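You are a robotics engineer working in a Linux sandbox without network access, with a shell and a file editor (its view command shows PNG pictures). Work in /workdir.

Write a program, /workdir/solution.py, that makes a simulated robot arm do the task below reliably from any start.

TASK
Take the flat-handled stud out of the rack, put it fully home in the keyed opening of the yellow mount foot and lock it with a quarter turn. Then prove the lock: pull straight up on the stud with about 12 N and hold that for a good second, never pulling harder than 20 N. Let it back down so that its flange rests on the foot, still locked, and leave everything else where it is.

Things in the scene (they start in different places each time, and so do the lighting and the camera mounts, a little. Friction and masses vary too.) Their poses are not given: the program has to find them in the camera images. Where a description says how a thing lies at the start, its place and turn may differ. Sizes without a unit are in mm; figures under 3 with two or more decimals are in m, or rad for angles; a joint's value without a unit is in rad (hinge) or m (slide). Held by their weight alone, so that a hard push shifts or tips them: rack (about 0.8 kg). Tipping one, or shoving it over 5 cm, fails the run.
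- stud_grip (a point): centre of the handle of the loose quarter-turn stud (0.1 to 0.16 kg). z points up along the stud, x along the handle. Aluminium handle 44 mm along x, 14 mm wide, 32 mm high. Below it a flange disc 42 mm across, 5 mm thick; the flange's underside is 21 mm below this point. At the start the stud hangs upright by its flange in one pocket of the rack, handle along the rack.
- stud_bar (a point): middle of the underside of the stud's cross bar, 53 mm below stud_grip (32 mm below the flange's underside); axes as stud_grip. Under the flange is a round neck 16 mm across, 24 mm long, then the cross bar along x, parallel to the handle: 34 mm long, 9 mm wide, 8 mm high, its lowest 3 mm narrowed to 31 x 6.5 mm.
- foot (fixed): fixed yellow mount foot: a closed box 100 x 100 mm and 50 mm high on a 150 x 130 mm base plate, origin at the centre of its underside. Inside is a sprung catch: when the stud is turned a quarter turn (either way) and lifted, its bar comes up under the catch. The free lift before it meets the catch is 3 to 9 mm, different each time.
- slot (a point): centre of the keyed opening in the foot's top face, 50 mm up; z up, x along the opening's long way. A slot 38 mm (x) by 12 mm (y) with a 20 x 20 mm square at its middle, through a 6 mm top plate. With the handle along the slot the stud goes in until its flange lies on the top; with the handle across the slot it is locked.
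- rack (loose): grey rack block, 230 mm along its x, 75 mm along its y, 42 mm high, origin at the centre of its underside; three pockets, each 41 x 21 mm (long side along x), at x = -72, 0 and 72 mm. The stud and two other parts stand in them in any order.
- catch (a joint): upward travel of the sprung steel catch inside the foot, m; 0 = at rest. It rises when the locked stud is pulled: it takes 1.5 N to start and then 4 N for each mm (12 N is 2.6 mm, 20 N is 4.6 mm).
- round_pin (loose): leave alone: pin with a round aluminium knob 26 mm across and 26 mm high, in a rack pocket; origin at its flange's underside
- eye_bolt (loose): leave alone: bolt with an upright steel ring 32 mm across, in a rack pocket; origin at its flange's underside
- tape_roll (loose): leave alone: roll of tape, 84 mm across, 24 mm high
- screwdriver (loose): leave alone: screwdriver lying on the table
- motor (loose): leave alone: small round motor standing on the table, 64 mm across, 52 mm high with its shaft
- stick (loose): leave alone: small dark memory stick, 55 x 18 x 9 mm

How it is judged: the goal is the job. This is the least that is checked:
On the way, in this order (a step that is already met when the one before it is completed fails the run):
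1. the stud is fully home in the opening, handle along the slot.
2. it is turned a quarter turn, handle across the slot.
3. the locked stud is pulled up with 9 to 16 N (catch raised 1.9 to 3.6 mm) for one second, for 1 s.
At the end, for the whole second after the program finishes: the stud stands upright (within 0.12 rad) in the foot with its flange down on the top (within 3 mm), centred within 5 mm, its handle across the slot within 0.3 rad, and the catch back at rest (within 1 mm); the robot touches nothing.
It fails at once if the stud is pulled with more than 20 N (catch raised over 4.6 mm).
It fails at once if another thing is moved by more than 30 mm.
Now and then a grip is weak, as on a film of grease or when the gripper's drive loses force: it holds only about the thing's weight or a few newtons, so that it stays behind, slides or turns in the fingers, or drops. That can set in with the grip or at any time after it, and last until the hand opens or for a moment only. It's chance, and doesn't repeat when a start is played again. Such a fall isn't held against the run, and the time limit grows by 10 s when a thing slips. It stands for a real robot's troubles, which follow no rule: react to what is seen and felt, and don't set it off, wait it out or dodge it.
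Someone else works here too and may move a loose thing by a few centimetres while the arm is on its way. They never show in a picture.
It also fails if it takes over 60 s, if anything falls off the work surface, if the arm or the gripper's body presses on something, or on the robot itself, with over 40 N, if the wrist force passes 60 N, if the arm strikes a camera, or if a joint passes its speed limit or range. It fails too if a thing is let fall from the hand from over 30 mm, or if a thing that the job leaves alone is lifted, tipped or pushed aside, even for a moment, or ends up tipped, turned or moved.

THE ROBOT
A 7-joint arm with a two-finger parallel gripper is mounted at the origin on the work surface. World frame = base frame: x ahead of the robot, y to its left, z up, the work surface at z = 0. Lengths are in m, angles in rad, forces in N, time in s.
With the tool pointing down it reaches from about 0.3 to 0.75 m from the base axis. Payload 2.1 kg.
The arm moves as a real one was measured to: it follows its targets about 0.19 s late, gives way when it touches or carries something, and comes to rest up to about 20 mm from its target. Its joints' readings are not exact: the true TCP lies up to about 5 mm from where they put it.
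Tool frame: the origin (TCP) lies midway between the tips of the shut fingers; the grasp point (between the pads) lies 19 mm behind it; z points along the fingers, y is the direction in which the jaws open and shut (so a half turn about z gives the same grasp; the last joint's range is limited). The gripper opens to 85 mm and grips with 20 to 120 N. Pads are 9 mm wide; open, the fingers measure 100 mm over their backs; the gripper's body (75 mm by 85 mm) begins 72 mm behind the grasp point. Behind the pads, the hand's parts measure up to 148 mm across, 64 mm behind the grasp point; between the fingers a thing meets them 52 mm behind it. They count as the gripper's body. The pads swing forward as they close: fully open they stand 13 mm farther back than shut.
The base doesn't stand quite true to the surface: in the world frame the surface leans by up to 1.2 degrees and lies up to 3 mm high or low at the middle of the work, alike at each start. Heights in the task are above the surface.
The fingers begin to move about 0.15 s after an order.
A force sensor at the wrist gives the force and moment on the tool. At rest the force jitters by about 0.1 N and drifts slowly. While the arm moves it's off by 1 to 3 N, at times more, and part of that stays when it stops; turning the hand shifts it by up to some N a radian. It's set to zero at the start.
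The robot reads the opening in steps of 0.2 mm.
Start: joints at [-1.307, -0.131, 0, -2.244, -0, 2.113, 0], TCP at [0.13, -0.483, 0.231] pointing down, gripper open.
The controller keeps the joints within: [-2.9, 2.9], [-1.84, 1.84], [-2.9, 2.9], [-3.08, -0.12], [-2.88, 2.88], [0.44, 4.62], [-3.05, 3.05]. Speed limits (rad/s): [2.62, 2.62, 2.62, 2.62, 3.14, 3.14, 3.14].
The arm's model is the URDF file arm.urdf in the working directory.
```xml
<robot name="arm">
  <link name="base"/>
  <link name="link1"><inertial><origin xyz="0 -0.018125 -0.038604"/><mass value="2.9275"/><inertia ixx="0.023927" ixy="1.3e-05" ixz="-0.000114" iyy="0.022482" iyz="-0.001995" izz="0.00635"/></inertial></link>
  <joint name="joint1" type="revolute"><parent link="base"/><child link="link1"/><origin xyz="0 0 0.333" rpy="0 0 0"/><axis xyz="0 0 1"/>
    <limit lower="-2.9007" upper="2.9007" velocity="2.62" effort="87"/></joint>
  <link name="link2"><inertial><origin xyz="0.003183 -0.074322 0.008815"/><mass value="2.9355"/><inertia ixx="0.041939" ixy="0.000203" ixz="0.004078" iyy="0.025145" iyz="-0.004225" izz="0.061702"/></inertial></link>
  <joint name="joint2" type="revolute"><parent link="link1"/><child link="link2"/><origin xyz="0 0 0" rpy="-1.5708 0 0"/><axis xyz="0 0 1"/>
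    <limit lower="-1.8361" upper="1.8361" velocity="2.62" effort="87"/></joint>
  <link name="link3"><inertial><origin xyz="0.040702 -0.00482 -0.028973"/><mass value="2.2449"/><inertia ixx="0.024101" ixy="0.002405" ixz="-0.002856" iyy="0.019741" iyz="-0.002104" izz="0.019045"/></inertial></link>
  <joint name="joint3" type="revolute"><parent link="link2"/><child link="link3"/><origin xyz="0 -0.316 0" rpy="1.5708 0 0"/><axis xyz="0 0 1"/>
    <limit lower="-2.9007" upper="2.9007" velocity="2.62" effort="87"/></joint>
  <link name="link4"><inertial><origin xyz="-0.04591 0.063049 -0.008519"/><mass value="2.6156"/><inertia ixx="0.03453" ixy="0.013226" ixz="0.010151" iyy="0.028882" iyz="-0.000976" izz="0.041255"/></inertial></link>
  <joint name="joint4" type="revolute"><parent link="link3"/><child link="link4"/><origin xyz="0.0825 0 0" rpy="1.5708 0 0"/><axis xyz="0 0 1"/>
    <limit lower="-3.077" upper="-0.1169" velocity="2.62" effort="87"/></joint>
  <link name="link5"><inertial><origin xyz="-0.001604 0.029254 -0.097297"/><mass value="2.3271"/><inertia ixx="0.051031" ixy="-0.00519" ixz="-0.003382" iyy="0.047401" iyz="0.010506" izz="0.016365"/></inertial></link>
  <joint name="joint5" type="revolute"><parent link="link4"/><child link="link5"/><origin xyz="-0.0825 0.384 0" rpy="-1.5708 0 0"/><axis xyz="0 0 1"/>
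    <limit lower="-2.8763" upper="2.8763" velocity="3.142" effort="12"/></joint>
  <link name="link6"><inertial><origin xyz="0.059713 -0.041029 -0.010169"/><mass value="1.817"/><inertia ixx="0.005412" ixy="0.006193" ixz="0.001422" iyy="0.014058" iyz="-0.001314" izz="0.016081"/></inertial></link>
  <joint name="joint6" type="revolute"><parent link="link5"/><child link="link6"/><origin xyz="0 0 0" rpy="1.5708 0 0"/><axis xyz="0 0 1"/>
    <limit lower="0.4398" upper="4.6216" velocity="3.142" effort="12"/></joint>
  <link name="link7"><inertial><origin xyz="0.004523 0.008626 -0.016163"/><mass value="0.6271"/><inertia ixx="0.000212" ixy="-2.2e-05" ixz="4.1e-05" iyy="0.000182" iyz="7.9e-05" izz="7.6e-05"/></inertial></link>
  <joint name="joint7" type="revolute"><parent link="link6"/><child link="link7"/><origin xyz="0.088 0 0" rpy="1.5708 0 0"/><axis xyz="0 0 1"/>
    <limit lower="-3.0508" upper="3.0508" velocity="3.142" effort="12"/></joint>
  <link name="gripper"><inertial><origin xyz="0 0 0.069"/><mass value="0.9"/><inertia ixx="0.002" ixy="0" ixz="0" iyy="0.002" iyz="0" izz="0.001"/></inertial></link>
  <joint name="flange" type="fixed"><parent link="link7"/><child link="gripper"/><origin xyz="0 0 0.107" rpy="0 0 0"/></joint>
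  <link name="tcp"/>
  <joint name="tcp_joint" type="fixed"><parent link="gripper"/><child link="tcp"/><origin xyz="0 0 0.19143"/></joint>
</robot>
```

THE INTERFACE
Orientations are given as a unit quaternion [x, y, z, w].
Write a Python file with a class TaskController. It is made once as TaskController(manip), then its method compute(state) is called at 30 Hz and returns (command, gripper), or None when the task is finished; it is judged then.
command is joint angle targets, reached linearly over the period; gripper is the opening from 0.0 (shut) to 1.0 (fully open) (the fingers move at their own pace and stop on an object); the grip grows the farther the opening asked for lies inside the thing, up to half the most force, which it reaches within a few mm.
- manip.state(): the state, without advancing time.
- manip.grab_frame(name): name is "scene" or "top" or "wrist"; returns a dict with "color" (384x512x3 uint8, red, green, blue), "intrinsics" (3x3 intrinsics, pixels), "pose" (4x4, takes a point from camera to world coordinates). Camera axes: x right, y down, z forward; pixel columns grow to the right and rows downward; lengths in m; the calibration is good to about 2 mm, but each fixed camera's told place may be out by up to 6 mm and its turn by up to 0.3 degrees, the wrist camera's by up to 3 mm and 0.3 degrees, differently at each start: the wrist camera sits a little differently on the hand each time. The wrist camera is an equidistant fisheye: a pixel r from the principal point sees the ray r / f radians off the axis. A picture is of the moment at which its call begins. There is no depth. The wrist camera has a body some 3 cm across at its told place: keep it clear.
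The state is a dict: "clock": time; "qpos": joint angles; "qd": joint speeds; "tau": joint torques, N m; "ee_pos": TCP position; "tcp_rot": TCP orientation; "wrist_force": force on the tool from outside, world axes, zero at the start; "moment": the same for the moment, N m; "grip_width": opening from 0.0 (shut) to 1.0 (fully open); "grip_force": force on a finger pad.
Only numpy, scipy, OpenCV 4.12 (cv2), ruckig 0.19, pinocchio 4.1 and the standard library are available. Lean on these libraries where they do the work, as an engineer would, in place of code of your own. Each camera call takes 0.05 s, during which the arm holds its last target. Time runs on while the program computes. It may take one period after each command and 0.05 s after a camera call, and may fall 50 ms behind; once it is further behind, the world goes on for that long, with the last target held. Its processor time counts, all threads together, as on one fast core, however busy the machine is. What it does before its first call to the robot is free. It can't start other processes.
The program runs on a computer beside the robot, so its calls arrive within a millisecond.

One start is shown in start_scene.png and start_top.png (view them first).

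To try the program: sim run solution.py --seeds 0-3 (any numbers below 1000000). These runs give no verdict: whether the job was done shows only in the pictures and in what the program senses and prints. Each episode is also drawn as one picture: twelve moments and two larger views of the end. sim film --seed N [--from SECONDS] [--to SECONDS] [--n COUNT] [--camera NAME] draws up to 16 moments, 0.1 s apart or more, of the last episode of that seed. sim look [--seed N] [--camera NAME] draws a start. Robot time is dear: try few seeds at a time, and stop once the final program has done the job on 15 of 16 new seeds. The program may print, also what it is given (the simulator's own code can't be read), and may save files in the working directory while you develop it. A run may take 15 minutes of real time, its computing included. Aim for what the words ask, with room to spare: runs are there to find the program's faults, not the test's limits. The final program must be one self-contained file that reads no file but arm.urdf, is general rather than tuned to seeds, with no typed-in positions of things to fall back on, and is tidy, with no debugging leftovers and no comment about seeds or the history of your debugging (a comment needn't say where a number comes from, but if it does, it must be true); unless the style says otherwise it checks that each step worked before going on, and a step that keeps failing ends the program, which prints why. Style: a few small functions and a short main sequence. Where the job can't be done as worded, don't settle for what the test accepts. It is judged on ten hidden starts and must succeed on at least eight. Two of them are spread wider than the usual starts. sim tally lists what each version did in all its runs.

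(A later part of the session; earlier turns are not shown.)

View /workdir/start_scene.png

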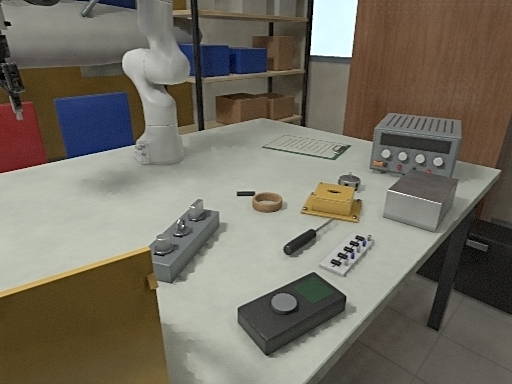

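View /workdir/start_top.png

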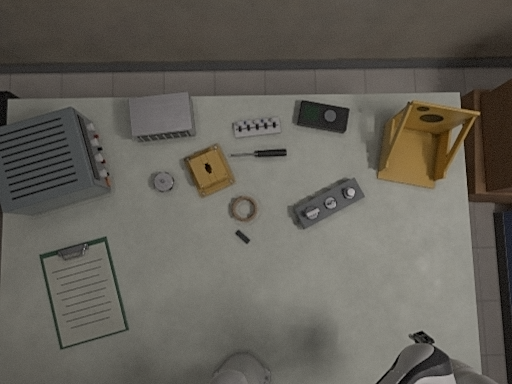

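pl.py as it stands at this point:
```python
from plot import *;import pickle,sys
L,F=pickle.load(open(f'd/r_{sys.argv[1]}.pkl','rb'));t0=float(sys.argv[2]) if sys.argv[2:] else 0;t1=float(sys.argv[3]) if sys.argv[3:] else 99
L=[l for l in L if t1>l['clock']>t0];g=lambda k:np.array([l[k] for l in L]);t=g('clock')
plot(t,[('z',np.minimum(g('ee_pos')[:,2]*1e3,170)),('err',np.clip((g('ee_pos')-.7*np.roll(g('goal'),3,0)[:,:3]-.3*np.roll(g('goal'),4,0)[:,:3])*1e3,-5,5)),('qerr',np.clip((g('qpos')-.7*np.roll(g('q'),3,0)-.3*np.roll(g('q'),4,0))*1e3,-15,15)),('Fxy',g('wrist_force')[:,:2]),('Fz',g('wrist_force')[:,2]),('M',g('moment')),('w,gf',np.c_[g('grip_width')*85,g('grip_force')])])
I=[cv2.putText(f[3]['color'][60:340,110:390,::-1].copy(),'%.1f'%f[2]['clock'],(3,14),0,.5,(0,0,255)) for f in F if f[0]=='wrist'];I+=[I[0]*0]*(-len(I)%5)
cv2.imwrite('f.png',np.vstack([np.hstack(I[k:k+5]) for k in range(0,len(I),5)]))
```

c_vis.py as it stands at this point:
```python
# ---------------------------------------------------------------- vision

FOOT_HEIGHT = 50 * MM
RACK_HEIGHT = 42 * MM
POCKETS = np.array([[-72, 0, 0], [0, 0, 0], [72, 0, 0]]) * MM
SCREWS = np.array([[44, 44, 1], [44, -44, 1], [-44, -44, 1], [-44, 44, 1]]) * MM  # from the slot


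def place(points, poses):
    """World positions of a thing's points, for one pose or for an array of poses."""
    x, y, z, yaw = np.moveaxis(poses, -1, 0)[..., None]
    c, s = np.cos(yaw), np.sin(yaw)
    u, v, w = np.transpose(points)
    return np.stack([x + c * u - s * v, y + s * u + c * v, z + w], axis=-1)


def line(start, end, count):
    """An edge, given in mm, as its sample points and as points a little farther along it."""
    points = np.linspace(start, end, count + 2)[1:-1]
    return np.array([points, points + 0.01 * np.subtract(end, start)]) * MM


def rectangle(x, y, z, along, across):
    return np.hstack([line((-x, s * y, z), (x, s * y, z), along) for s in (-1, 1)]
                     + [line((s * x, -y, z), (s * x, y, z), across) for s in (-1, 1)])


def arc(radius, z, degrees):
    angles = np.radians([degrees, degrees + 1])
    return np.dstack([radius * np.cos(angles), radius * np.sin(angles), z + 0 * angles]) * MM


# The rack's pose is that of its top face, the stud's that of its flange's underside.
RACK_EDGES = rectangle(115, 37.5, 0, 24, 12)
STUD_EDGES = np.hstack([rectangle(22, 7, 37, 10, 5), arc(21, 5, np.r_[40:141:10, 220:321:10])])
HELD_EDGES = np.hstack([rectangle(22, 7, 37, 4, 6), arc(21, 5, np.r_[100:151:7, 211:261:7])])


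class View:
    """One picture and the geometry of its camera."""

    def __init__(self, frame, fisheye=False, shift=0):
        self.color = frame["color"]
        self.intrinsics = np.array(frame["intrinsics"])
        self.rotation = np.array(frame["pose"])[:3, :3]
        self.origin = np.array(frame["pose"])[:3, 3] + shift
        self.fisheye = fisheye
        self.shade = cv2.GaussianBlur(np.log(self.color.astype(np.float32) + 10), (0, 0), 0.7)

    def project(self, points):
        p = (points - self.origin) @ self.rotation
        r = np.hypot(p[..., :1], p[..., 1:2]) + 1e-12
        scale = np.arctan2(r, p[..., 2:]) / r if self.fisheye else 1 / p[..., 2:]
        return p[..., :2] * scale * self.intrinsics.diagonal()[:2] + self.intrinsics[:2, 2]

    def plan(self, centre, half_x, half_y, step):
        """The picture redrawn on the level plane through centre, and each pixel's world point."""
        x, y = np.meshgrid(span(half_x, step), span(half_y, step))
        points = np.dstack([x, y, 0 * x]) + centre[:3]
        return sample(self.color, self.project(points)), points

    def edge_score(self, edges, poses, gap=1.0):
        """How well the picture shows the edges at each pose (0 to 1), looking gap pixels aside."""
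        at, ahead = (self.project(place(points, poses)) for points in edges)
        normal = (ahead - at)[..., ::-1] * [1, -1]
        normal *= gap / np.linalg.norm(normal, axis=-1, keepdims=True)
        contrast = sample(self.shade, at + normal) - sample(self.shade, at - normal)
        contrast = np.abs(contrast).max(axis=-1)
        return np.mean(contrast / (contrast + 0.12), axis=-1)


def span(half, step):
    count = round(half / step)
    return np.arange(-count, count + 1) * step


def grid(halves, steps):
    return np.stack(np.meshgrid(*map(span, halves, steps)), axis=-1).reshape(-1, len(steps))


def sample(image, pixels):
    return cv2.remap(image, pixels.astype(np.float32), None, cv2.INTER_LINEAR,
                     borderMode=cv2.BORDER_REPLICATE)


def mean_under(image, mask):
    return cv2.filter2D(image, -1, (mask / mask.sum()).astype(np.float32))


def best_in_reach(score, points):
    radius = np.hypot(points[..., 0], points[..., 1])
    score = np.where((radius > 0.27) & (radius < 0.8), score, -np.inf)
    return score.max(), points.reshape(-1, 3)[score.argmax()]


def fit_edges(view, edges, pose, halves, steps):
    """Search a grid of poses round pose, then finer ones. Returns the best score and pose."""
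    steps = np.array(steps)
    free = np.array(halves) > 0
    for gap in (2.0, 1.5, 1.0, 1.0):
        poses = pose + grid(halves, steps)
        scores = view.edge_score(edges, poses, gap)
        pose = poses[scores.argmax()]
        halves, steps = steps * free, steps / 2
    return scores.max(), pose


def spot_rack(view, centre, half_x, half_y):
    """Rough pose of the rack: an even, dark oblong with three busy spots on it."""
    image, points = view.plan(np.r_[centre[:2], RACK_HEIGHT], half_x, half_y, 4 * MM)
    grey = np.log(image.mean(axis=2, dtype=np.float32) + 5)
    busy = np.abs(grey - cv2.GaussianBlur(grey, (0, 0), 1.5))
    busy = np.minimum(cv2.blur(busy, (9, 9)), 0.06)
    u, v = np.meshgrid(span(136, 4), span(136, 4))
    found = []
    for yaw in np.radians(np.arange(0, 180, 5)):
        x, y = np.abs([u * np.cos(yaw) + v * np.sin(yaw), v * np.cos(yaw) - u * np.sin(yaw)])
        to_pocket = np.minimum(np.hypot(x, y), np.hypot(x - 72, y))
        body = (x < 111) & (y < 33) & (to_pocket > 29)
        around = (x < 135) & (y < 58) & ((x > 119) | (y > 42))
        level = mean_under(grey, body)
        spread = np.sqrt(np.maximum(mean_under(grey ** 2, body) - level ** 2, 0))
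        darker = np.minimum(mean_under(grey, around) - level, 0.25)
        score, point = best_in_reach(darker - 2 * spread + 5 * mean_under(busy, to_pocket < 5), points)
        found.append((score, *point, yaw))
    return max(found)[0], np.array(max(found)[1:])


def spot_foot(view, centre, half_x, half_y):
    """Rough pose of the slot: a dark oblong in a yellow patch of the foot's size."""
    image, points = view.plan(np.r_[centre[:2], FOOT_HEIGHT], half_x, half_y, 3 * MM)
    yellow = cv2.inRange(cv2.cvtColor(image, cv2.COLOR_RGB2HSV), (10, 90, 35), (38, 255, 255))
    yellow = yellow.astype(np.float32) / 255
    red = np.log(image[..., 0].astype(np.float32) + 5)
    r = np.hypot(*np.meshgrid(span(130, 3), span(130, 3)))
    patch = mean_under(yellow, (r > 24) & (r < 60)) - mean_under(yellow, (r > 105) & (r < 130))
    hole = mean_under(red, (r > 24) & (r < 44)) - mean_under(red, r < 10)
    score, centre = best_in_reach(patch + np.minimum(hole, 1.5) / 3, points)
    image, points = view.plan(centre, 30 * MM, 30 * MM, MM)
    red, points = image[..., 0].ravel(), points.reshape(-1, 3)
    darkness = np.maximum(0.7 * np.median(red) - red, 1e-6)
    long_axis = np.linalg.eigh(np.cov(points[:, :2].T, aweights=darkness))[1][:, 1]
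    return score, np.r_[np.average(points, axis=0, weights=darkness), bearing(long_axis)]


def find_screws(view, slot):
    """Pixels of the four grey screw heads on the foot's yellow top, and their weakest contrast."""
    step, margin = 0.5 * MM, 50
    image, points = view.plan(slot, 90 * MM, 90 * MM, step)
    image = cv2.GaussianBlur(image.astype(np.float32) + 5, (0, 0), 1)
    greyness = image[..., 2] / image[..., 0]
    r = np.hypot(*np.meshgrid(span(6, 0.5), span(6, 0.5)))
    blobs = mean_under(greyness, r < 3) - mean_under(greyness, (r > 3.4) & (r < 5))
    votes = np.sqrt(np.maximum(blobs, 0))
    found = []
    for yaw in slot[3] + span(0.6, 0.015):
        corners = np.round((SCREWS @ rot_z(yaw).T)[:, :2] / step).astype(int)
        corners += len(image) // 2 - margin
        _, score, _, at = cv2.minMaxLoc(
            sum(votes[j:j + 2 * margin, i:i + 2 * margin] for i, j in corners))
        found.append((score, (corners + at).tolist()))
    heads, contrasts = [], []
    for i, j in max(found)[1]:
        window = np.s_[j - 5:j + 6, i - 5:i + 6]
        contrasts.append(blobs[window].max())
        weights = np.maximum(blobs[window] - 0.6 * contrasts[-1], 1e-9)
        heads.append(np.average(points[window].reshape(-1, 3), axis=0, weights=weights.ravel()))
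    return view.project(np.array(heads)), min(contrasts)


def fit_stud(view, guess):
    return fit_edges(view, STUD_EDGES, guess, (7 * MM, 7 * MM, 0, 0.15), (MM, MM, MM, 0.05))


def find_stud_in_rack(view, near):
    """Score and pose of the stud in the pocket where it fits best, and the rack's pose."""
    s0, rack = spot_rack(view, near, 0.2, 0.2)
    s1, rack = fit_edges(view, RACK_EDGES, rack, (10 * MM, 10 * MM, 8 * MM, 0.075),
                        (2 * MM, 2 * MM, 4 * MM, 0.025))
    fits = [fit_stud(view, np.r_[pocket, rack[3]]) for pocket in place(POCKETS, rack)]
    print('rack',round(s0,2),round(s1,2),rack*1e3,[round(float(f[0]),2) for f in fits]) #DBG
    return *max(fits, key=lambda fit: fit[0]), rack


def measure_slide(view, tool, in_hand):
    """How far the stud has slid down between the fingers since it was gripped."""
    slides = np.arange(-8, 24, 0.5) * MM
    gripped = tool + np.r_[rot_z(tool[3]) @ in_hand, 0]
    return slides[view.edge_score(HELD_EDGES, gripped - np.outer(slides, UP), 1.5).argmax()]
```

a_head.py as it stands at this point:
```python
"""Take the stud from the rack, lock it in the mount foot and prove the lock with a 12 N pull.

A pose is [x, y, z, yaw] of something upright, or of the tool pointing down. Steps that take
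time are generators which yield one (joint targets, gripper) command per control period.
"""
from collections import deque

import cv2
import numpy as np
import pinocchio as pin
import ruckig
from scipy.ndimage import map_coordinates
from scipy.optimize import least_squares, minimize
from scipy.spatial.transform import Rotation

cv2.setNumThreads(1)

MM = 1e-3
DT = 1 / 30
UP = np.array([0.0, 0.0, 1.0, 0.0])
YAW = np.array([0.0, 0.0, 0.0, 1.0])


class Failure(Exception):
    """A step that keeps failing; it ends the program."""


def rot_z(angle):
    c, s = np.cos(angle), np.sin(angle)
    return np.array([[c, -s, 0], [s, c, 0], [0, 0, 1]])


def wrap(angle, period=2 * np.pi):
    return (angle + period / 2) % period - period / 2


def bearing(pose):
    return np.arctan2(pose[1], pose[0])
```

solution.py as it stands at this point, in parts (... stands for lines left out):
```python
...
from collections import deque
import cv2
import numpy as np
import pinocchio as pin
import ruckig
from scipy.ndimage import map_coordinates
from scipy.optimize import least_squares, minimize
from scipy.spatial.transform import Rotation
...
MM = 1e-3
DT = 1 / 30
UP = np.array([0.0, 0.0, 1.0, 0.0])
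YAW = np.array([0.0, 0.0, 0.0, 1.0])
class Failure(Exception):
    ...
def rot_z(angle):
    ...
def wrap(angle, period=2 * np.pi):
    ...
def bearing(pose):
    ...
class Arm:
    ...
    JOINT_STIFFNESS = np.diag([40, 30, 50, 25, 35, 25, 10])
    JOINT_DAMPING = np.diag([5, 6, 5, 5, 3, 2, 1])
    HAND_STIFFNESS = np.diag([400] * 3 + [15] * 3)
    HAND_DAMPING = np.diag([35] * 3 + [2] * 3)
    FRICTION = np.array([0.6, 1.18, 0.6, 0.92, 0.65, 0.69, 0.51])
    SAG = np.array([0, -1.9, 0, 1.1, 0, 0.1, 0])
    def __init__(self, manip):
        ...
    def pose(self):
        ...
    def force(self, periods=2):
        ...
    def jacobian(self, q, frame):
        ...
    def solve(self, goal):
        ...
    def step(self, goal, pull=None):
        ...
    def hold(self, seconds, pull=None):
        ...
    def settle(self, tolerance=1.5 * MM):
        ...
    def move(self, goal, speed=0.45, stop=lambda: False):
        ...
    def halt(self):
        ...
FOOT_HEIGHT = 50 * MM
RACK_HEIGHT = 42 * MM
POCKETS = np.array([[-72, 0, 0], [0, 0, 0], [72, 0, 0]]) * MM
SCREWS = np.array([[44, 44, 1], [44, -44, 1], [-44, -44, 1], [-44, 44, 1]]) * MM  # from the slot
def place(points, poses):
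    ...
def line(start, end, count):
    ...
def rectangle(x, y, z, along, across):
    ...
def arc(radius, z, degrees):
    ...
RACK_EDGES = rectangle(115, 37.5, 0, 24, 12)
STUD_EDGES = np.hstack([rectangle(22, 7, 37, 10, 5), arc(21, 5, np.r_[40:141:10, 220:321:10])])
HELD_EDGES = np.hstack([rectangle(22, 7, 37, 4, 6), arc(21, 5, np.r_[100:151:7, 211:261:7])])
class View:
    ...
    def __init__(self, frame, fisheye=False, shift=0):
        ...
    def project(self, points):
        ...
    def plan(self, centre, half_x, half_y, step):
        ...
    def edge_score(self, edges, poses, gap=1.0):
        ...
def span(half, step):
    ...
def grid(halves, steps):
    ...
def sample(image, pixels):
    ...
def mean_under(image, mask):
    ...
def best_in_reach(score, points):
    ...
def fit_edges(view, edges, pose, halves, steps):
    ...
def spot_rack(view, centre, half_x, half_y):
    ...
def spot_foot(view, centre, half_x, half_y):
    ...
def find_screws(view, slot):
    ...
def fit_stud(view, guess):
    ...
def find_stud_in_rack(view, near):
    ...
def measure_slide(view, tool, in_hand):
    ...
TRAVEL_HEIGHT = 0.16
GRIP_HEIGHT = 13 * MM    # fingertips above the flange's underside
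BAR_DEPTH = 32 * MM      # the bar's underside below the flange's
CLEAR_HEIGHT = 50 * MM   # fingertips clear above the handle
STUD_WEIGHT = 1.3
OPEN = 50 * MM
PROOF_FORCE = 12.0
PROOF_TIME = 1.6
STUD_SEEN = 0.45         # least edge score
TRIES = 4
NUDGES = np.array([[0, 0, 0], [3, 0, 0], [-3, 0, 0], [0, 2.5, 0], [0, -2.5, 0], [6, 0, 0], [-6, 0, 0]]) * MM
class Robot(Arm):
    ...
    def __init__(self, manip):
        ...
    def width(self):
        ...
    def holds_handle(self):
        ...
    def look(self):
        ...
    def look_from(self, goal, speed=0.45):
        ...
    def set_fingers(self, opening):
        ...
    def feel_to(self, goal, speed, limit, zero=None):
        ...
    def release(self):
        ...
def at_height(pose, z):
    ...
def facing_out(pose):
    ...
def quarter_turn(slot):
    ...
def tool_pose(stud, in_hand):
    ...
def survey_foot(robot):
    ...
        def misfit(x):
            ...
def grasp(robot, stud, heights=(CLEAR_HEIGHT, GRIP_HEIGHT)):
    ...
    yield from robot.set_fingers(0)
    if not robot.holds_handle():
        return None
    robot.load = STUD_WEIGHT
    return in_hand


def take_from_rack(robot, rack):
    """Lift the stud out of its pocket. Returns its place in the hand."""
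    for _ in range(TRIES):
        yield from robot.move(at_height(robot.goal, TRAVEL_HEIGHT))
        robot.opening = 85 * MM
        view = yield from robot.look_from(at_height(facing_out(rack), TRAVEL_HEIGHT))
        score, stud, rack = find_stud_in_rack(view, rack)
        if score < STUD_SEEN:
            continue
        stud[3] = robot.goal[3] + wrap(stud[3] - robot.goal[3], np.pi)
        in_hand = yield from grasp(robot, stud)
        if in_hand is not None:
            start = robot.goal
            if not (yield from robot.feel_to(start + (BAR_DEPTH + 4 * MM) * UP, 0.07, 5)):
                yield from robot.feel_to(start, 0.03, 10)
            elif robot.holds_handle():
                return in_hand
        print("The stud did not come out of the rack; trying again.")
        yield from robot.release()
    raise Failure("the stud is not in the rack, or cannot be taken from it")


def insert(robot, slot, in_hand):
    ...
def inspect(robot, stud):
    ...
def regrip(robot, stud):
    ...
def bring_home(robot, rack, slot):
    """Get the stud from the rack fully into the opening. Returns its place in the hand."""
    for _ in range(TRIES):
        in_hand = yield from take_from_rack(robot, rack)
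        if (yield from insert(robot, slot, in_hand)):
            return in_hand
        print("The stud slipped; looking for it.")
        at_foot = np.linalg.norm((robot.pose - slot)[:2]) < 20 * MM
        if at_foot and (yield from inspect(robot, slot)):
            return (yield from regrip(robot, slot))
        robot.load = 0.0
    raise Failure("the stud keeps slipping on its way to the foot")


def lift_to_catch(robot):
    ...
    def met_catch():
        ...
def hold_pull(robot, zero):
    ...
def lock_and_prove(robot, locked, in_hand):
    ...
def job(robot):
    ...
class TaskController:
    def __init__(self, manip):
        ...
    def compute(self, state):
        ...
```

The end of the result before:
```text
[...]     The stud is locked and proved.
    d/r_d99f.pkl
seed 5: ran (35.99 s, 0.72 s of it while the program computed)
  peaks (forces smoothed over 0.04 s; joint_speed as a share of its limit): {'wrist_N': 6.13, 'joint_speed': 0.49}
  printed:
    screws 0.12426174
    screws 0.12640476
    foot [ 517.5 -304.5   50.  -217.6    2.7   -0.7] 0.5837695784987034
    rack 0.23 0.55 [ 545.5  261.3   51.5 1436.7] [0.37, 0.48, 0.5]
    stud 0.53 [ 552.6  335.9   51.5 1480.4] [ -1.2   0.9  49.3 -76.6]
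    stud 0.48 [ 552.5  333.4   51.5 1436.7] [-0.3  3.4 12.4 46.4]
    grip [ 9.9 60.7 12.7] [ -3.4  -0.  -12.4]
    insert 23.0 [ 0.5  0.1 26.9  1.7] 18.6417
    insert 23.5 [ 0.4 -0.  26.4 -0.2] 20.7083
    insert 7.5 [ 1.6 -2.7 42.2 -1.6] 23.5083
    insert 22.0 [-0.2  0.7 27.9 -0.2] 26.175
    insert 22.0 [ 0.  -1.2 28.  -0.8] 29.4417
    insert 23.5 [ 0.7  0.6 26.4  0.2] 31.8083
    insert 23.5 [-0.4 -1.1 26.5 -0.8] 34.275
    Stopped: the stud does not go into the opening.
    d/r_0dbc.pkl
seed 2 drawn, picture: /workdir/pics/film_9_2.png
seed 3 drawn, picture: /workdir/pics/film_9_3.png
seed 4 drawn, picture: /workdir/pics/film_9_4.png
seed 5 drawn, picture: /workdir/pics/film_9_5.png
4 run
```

```bash
cd /workdir; python3 pl.py 0dbc; cp f.png f5.png; python3 pl.py f0d3 12
```

View /workdir/pics/film_9_3.png

View /workdir/f5.png

View /workdir/m.png

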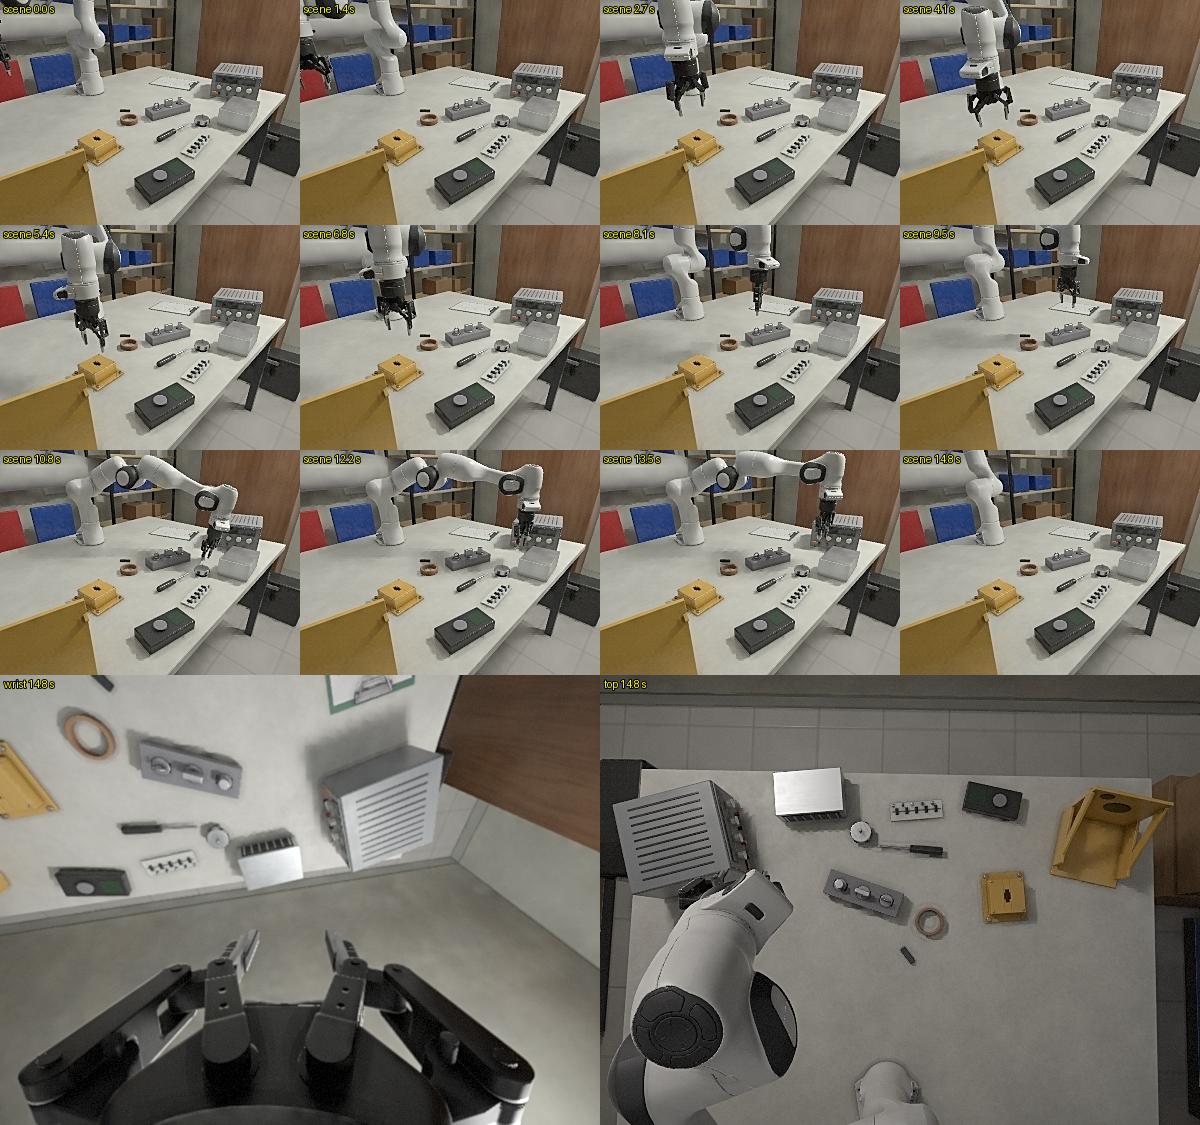

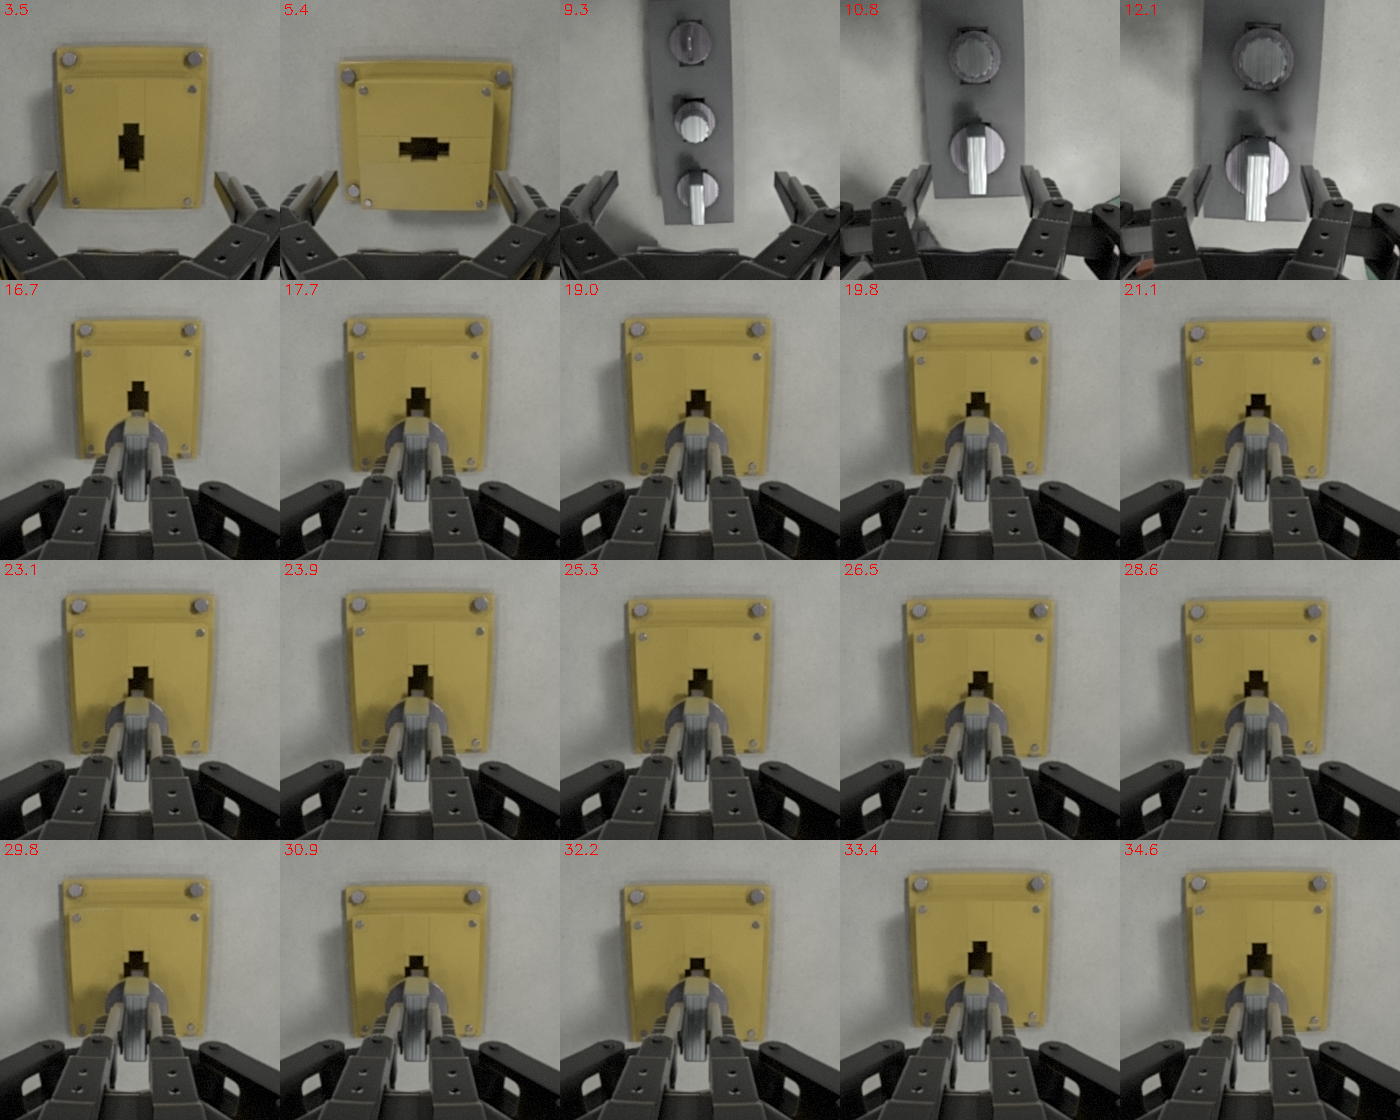

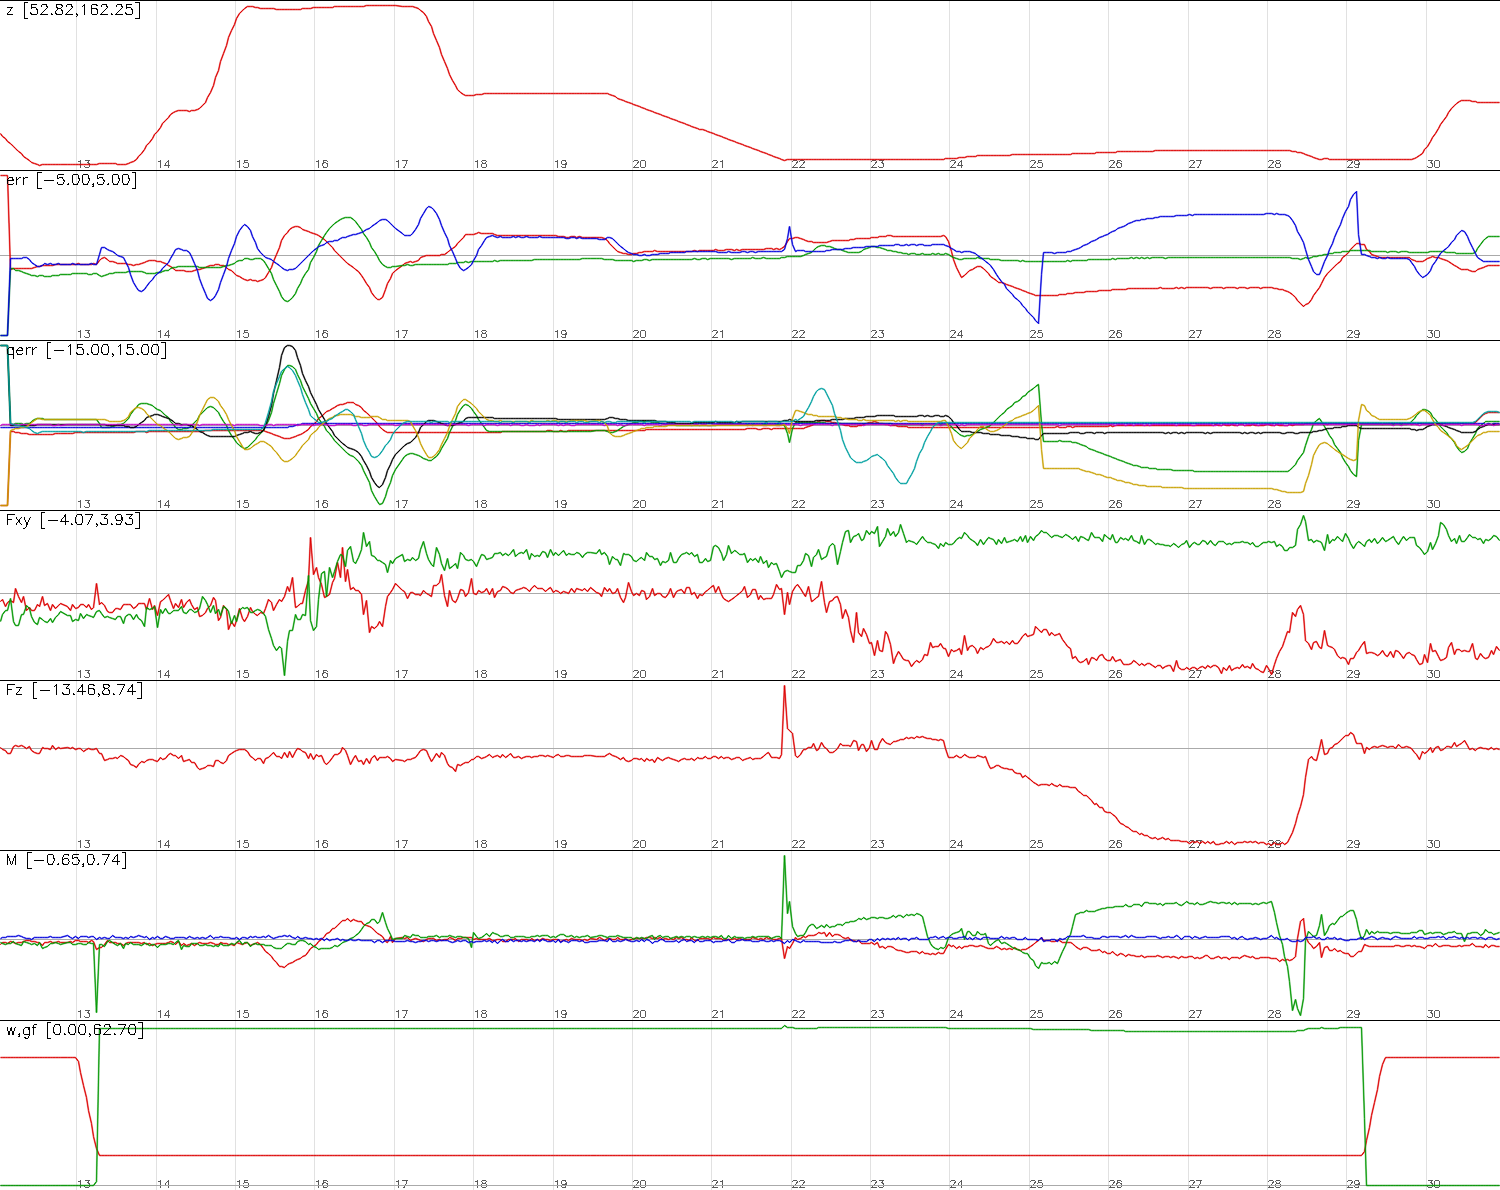

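```bash
cd /workdir; cat > t8.py <<'E'
exec(open('a_head.py').read()+open('c_vis.py').read())
import pickle,time,glob
np.set_printoptions(precision=1,suppress=True,linewidth=170)
I=[]
for k in ('0dbc','2a24','d99f','f0d3'):
  L,F=pickle.load(open(f'd/r_{k}.pkl','rb'))
  s,r=spot_rack(View(F[0][3]),(.4,0),.45,.65);print(k,s,r*1e3)
  f=[f for f in F if 'take_from_rack' in f[1]][0];v=View(f[3],True)
  s,r=spot_rack(v,r,.2,.2);print(s,r*1e3)
  sc,st,rk=find_stud_in_rack(v,r)
  s2,r2=fit_edges(v,RACK_EDGES,r,(20*MM,20*MM,12*MM,.1),(2*MM,2*MM,4*MM,.025));print('wide',s2,r2*1e3)
  im=cv2.resize(v.color[...,::-1],None,fx=3,fy=3)
  for e,p,c in((RACK_EDGES,rk,(0,0,255)),(STUD_EDGES,st,(0,0,255)),(RACK_EDGES,r,(0,255,0))):
      for u in v.project(place(e[0],p)): cv2.circle(im,(u*3+1).round().astype(int),1,c,-1)
  I.append(im[50:1000,540:940])
cv2.imwrite('m.png',np.hstack(I))
E
python3 t8.py
```

View /workdir/m.png

```text
0dbc 0.34967375 [ 540.   276.    42.  1396.3]
0.23109588 [ 548.   268.    42.  1483.5]
rack 0.23 0.55 [ 544.2  258.8   51.5 1436.7] [0.37, 0.48, 0.5]
wide 0.54579276 [ 544.2  258.8   51.5 1436.7]
2a24 0.35459954 [ 564.   76.   42. 1309.]
0.27978322 [684. 272.  42.   0.]
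rack 0.07 0.25 [ 577.8   76.5   36.  1458.3] [0.29, 0.68, 0.47]
wide 0.514541 [682.8 251.5  44.  -96.9]
d99f 0.3585738 [ 556.  -272.    42.  1047.2]
0.32558602 [ 564.  -280.    42.  1047.2]
rack 0.33 0.58 [ 556.5 -277.5   38.5 1056.6] [0.38, 0.42, 0.58]
wide 0.5826524 [ 556.5 -277.5   38.5 1056.6]
f0d3 0.38731515 [ 616. -260.   42. 1309.]
0.37262014 [ 612. -268.   42. 1309.]
rack 0.37 0.6 [ 612.  -265.3   40.5 1287.1] [0.61, 0.42, 0.43]
wide 0.5975346 [ 612.  -265.3   40.5 1287.1]
```

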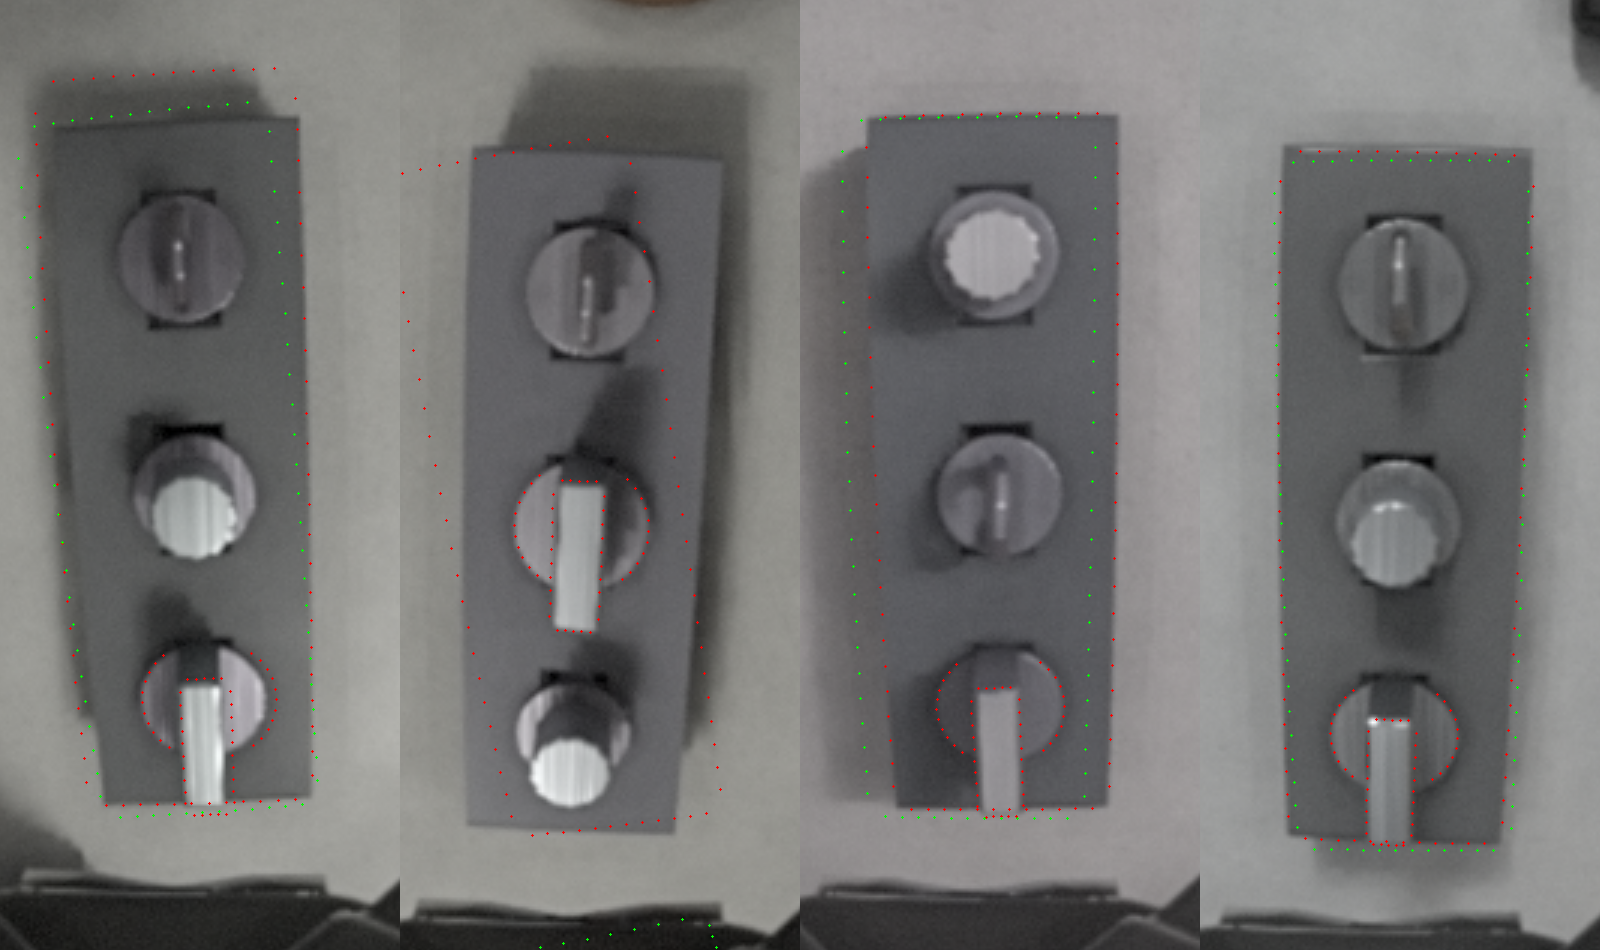

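```bash
cd /workdir; python3 - <<'E'
s=open('c_vis.py').read()
def cut(s,a,b,new):
    i=s.index(a);j=s.index(b,i) if b else len(s);return s[:i]+new+s[j:]
s=cut(s,"# The rack's pose is","STUD_EDGES =","# The stud's pose is that of its flange's underside.\n")
s=cut(s,"        self.shade =","\n    def project","        self.edges = cache(lambda blur: edge_field(self.color, blur))\n")
s=cut(s,"    def edge_score","def span",'''    def edge_score(self, edges, poses, blur):
        """How well the picture shows the edges at each pose: 1 fully, 0 no more than by chance."""
        at, ahead = (self.project(place(points, poses)) for points in edges)
        normal = 2 * np.arctan2(ahead[..., 0] - at[..., 0], at[..., 1] - ahead[..., 1])
        field = sample(self.edges(blur), at)
        return np.mean(field[..., 0] * np.cos(normal) + field[..., 1] * np.sin(normal), axis=-1)


def edge_field(image, blur):
    """Edge strength (0 to 1) times the cosine and sine of twice the angle of the edge's normal."""
    shade = cv2.GaussianBlur(np.log(image.mean(axis=2, dtype=np.float32) + 10), (0, 0), blur)
    slope, angle = cv2.cartToPolar(cv2.Scharr(shade, -1, 1, 0), cv2.Scharr(shade, -1, 0, 1))
    return np.dstack(cv2.polarToCart(slope / (slope + 0.8 / blur), 2 * angle))


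''')
s=cut(s,"def fit_edges","def spot_rack","")
s=s.replace("radius < 0.8","radius < 0.78")
s=cut(s,"def fit_stud","def measure_slide",'''def find_pockets(view, rack):
    """Pose of the rack, near the given one, from the row of three round flanges on it."""
    step, margin = 1.25 * MM, 56
    image, points = view.plan(rack + 5 * MM * UP, 170 * MM, 170 * MM, step)
    field = edge_field(image, 0.7)
    u, v = np.meshgrid(span(25 * MM, step), span(25 * MM, step))
    ring, normal = np.abs(np.hypot(u, v) - 19.5 * MM) < 3 * MM, 2 * np.arctan2(v, u)
    roundness = sum(cv2.filter2D(field[..., k], -1, ring * wave(normal) / ring.sum())
                    for k, wave in enumerate((np.cos, np.sin)))
    pixels, yaw = match_pattern(roundness, POCKETS / step, rack[3], margin)
    return np.r_[points[pixels[1][1], pixels[1][0], :2], rack[2], yaw]


def fit_stud(views, pose, height_range=0):
    """Score and pose of the stud near pose, searched on ever finer grids."""
    halves, steps = np.array([6 * MM, 6 * MM, height_range, 0.2]), np.array([1.5 * MM, 1.5 * MM, 4 * MM, 0.1])
    for blur in (1.5, 1.0, 0.7, 0.7, 0.7):
        poses = pose + grid(halves, steps)
        scores = np.mean([view.edge_score(STUD_EDGES, poses, blur) for view in views], axis=0)
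        pose = poses[scores.argmax()]
        halves, steps = steps * (halves > 0), steps * 0.6
    return scores.max(), pose


def find_stud_in_rack(views, rack):
    """Score and pose of the stud in the pocket where it fits best."""
    fits = [fit_stud(views, np.r_[pocket, rack[3]], 12 * MM) for pocket in place(POCKETS, rack)]
    print('rack',rack*1e3,[round(float(f[0]),2) for f in fits],max(fits,key=lambda f:f[0])[1]*1e3) #DBG
    return max(fits, key=lambda fit: fit[0])


''')
s=cut(s,"    votes = np.sqrt","    heads, contrasts","")
s=s.replace("for i, j in max(found)[1]:","for i, j in match_pattern(blobs, SCREWS / step, slot[3], margin)[0]:")
s=s.replace("def find_screws",'''def match_pattern(response, pattern, yaw, margin):
    """Pixels and turn of a pattern of peaks, within margin pixels of the middle and near yaw."""
    votes = np.sqrt(np.maximum(response, 0))
    found = []
    for turn in yaw + span(0.6, 0.015):
        corners = np.round((pattern @ rot_z(turn).T)[:, :2]).astype(int) + len(votes) // 2 - margin
        _, score, _, at = cv2.minMaxLoc(
            sum(votes[j:j + 2 * margin, i:i + 2 * margin] for i, j in corners))
        found.append((score, (corners + at).tolist(), turn))
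    return max(found)[1:]


def find_screws''')
s=s.replace("np.outer(slides, UP), 1.5)","np.outer(slides, UP), 1.0)")
open('c_vis.py','w').write(s)
h=open('a_head.py').read()
h=h.replace("import deque\n","import deque\nfrom functools import cache\n").replace("from scipy.ndimage import map_coordinates\n","").replace(", minimize","")
open('a_head.py','w').write(h)
E
cat > t8.py <<'E'
exec(open('a_head.py').read()+open('c_vis.py').read())
import pickle,time,glob
np.set_printoptions(precision=1,suppress=True,linewidth=170)
I=[];H=[]
for k in ('0dbc','2a24','d99f','f0d3','1d8b','1719'):
  L,F=pickle.load(open(f'd/r_{k}.pkl','rb'))
  s,r=spot_rack(View(F[0][3]),(.4,0),.45,.65);print(k,s,r*1e3)
  f=[f for f in F if 'take_from_rack' in f[1]][0];v=View(f[3],True);t=time.time()
  r=find_pockets(v,r+[.03,-.03,0,.2]);sc,st=find_stud_in_rack([v],r);print(time.time()-t)
  st[2]=.040-.0145*st[1]
  for f in F:
    if 'grasp' in f[1] and k!='2a24':
      v=View(f[3],True);a,b=fit_stud([v],st);print('  ',round(a,2),b*1e3,round(fit_stud([v],st+[.02,.01,0,0])[0],2),round(fit_stud([v],st+[0,0,0,1.57])[0],2))
  for f in [f for f in F if 'insert' in f[1]][:1]:
      v=View(f[3],True);H.append(cv2.resize(v.color[170:300,180:310,::-1],None,fx=2.4,fy=2.4,interpolation=cv2.INTER_CUBIC))
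cv2.imwrite('m.png',np.hstack(H))
E
python3 t8.py
```

View /workdir/m.png

```text
0dbc 0.34967375 [ 540.   276.    42.  1396.3]
rack [ 542.5  268.5   42.  1446.3] [0.37, 0.32, 0.72] [ 554.   345.4   26.4 1424.7]
0.1713554859161377
   0.68 [ 552.2  343.1   35.  1388.7] 0.18 0.15
   0.6 [ 551.7  342.6   35.  1377.6] 0.28 0.13
2a24 0.35459954 [ 564.   76.   42. 1309.]
rack [ 572.8   78.5   42.  1254. ] [0.46, 0.72, 0.29] [ 573.1   81.9   30.6 1254. ]
0.1647930145263672
d99f 0.3585738 [ 556.  -272.    42.  1047.2]
rack [ 556.  -277.    42.  1067.2] [0.26, 0.35, 0.65] [ 593.9 -210.4   30.4 1074.4]
0.16222929954528809
   0.55 [ 591.1 -212.9   43.1 1074.4] 0.18 0.21
   0.43 [ 590.  -214.    43.1 1074.4] 0.27 0.26
f0d3 0.38731515 [ 616. -260.   42. 1309.]
rack [ 612.2 -263.8   42.  1284. ] [0.65, 0.31, 0.36] [ 590.9 -335.    33.8 1284. ]
0.16507887840270996
   0.63 [ 591.7 -329.2   44.9 1322.4] 0.24 0.12
   0.57 [ 592.3 -327.7   44.9 1308. ] 0.29 0.18
1d8b 0.3874089 [ 548.  -232.    42.  1919.9]
rack [ 548.  -239.5   42.  1939.9] [0.33, 0.72, 0.35] [ 546.6 -238.9   38.9 1986.9]
0.14507365226745605
   0.63 [ 546.6 -236.1   43.5 1995.5] 0.22 0.2
   0.64 [ 546.7 -234.6   43.5 1972.5] 0.25 0.23
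1719 0.39873683 [ 580.   164.    42.  1745.3]
rack [ 585.   154.    42.  1675.3] [0.64, 0.29, 0.36] [ 593.6   85.    29.6 1653.7]
0.13757109642028809
   0.54 [ 592.    85.    38.8 1713.7] 0.22 0.21
   0.52 [ 591.9   85.1   38.8 1692.1] 0.18 0.09
```

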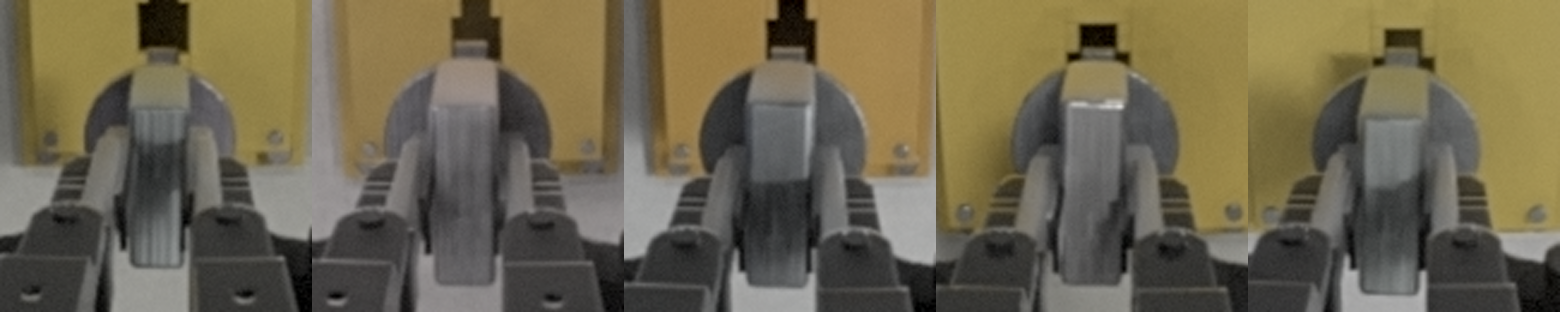

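```bash
cd /workdir; cat > t9.py <<'E'
exec(open('a_head.py').read()+open('c_vis.py').read())
import pickle
D=[]
for k,st in (('d99f',[592,-211,40,1080]),('f0d3',[591,-329,42.5,1320]),('1d8b',[546,-236,43.1,1990]),('1719',[591,85,39.6,1700])):
  L,F=pickle.load(open(f'd/r_{k}.pkl','rb'));D+=[(View(f[3],True),np.array(st)*MM) for f in F if 'grasp' in f[1]]
def sc(a=21.5,b=6.6,h=36.5,r=20.7,z=4.5):
  global STUD_EDGES
  STUD_EDGES=np.hstack([rectangle(a,b,h,10,5),arc(r,z,np.r_[40:141:10,220:321:10])]);return round(float(np.mean([fit_stud([v],s)[0] for v,s in D])),3)
for n,vs in dict(a=(20.5,21,21.5,22),b=(6,6.3,6.6,7),h=(34,35,36,37),r=(20,20.4,20.7,21),z=(2,3,4,5)).items(): print(n,[(v,sc(**{n:v})) for v in vs])
E
python3 t9.py
```

```text
a [(20.5, 0.657), (21, 0.657), (21.5, 0.64), (22, 0.631)]
b [(6, 0.674), (6.3, 0.656), (6.6, 0.64), (7, 0.601)]
h [(34, 0.651), (35, 0.649), (36, 0.645), (37, 0.633)]
r [(20, 0.58), (20.4, 0.626), (20.7, 0.64), (21, 0.635)]
z [(2, 0.615), (3, 0.627), (4, 0.637), (5, 0.642)]
```

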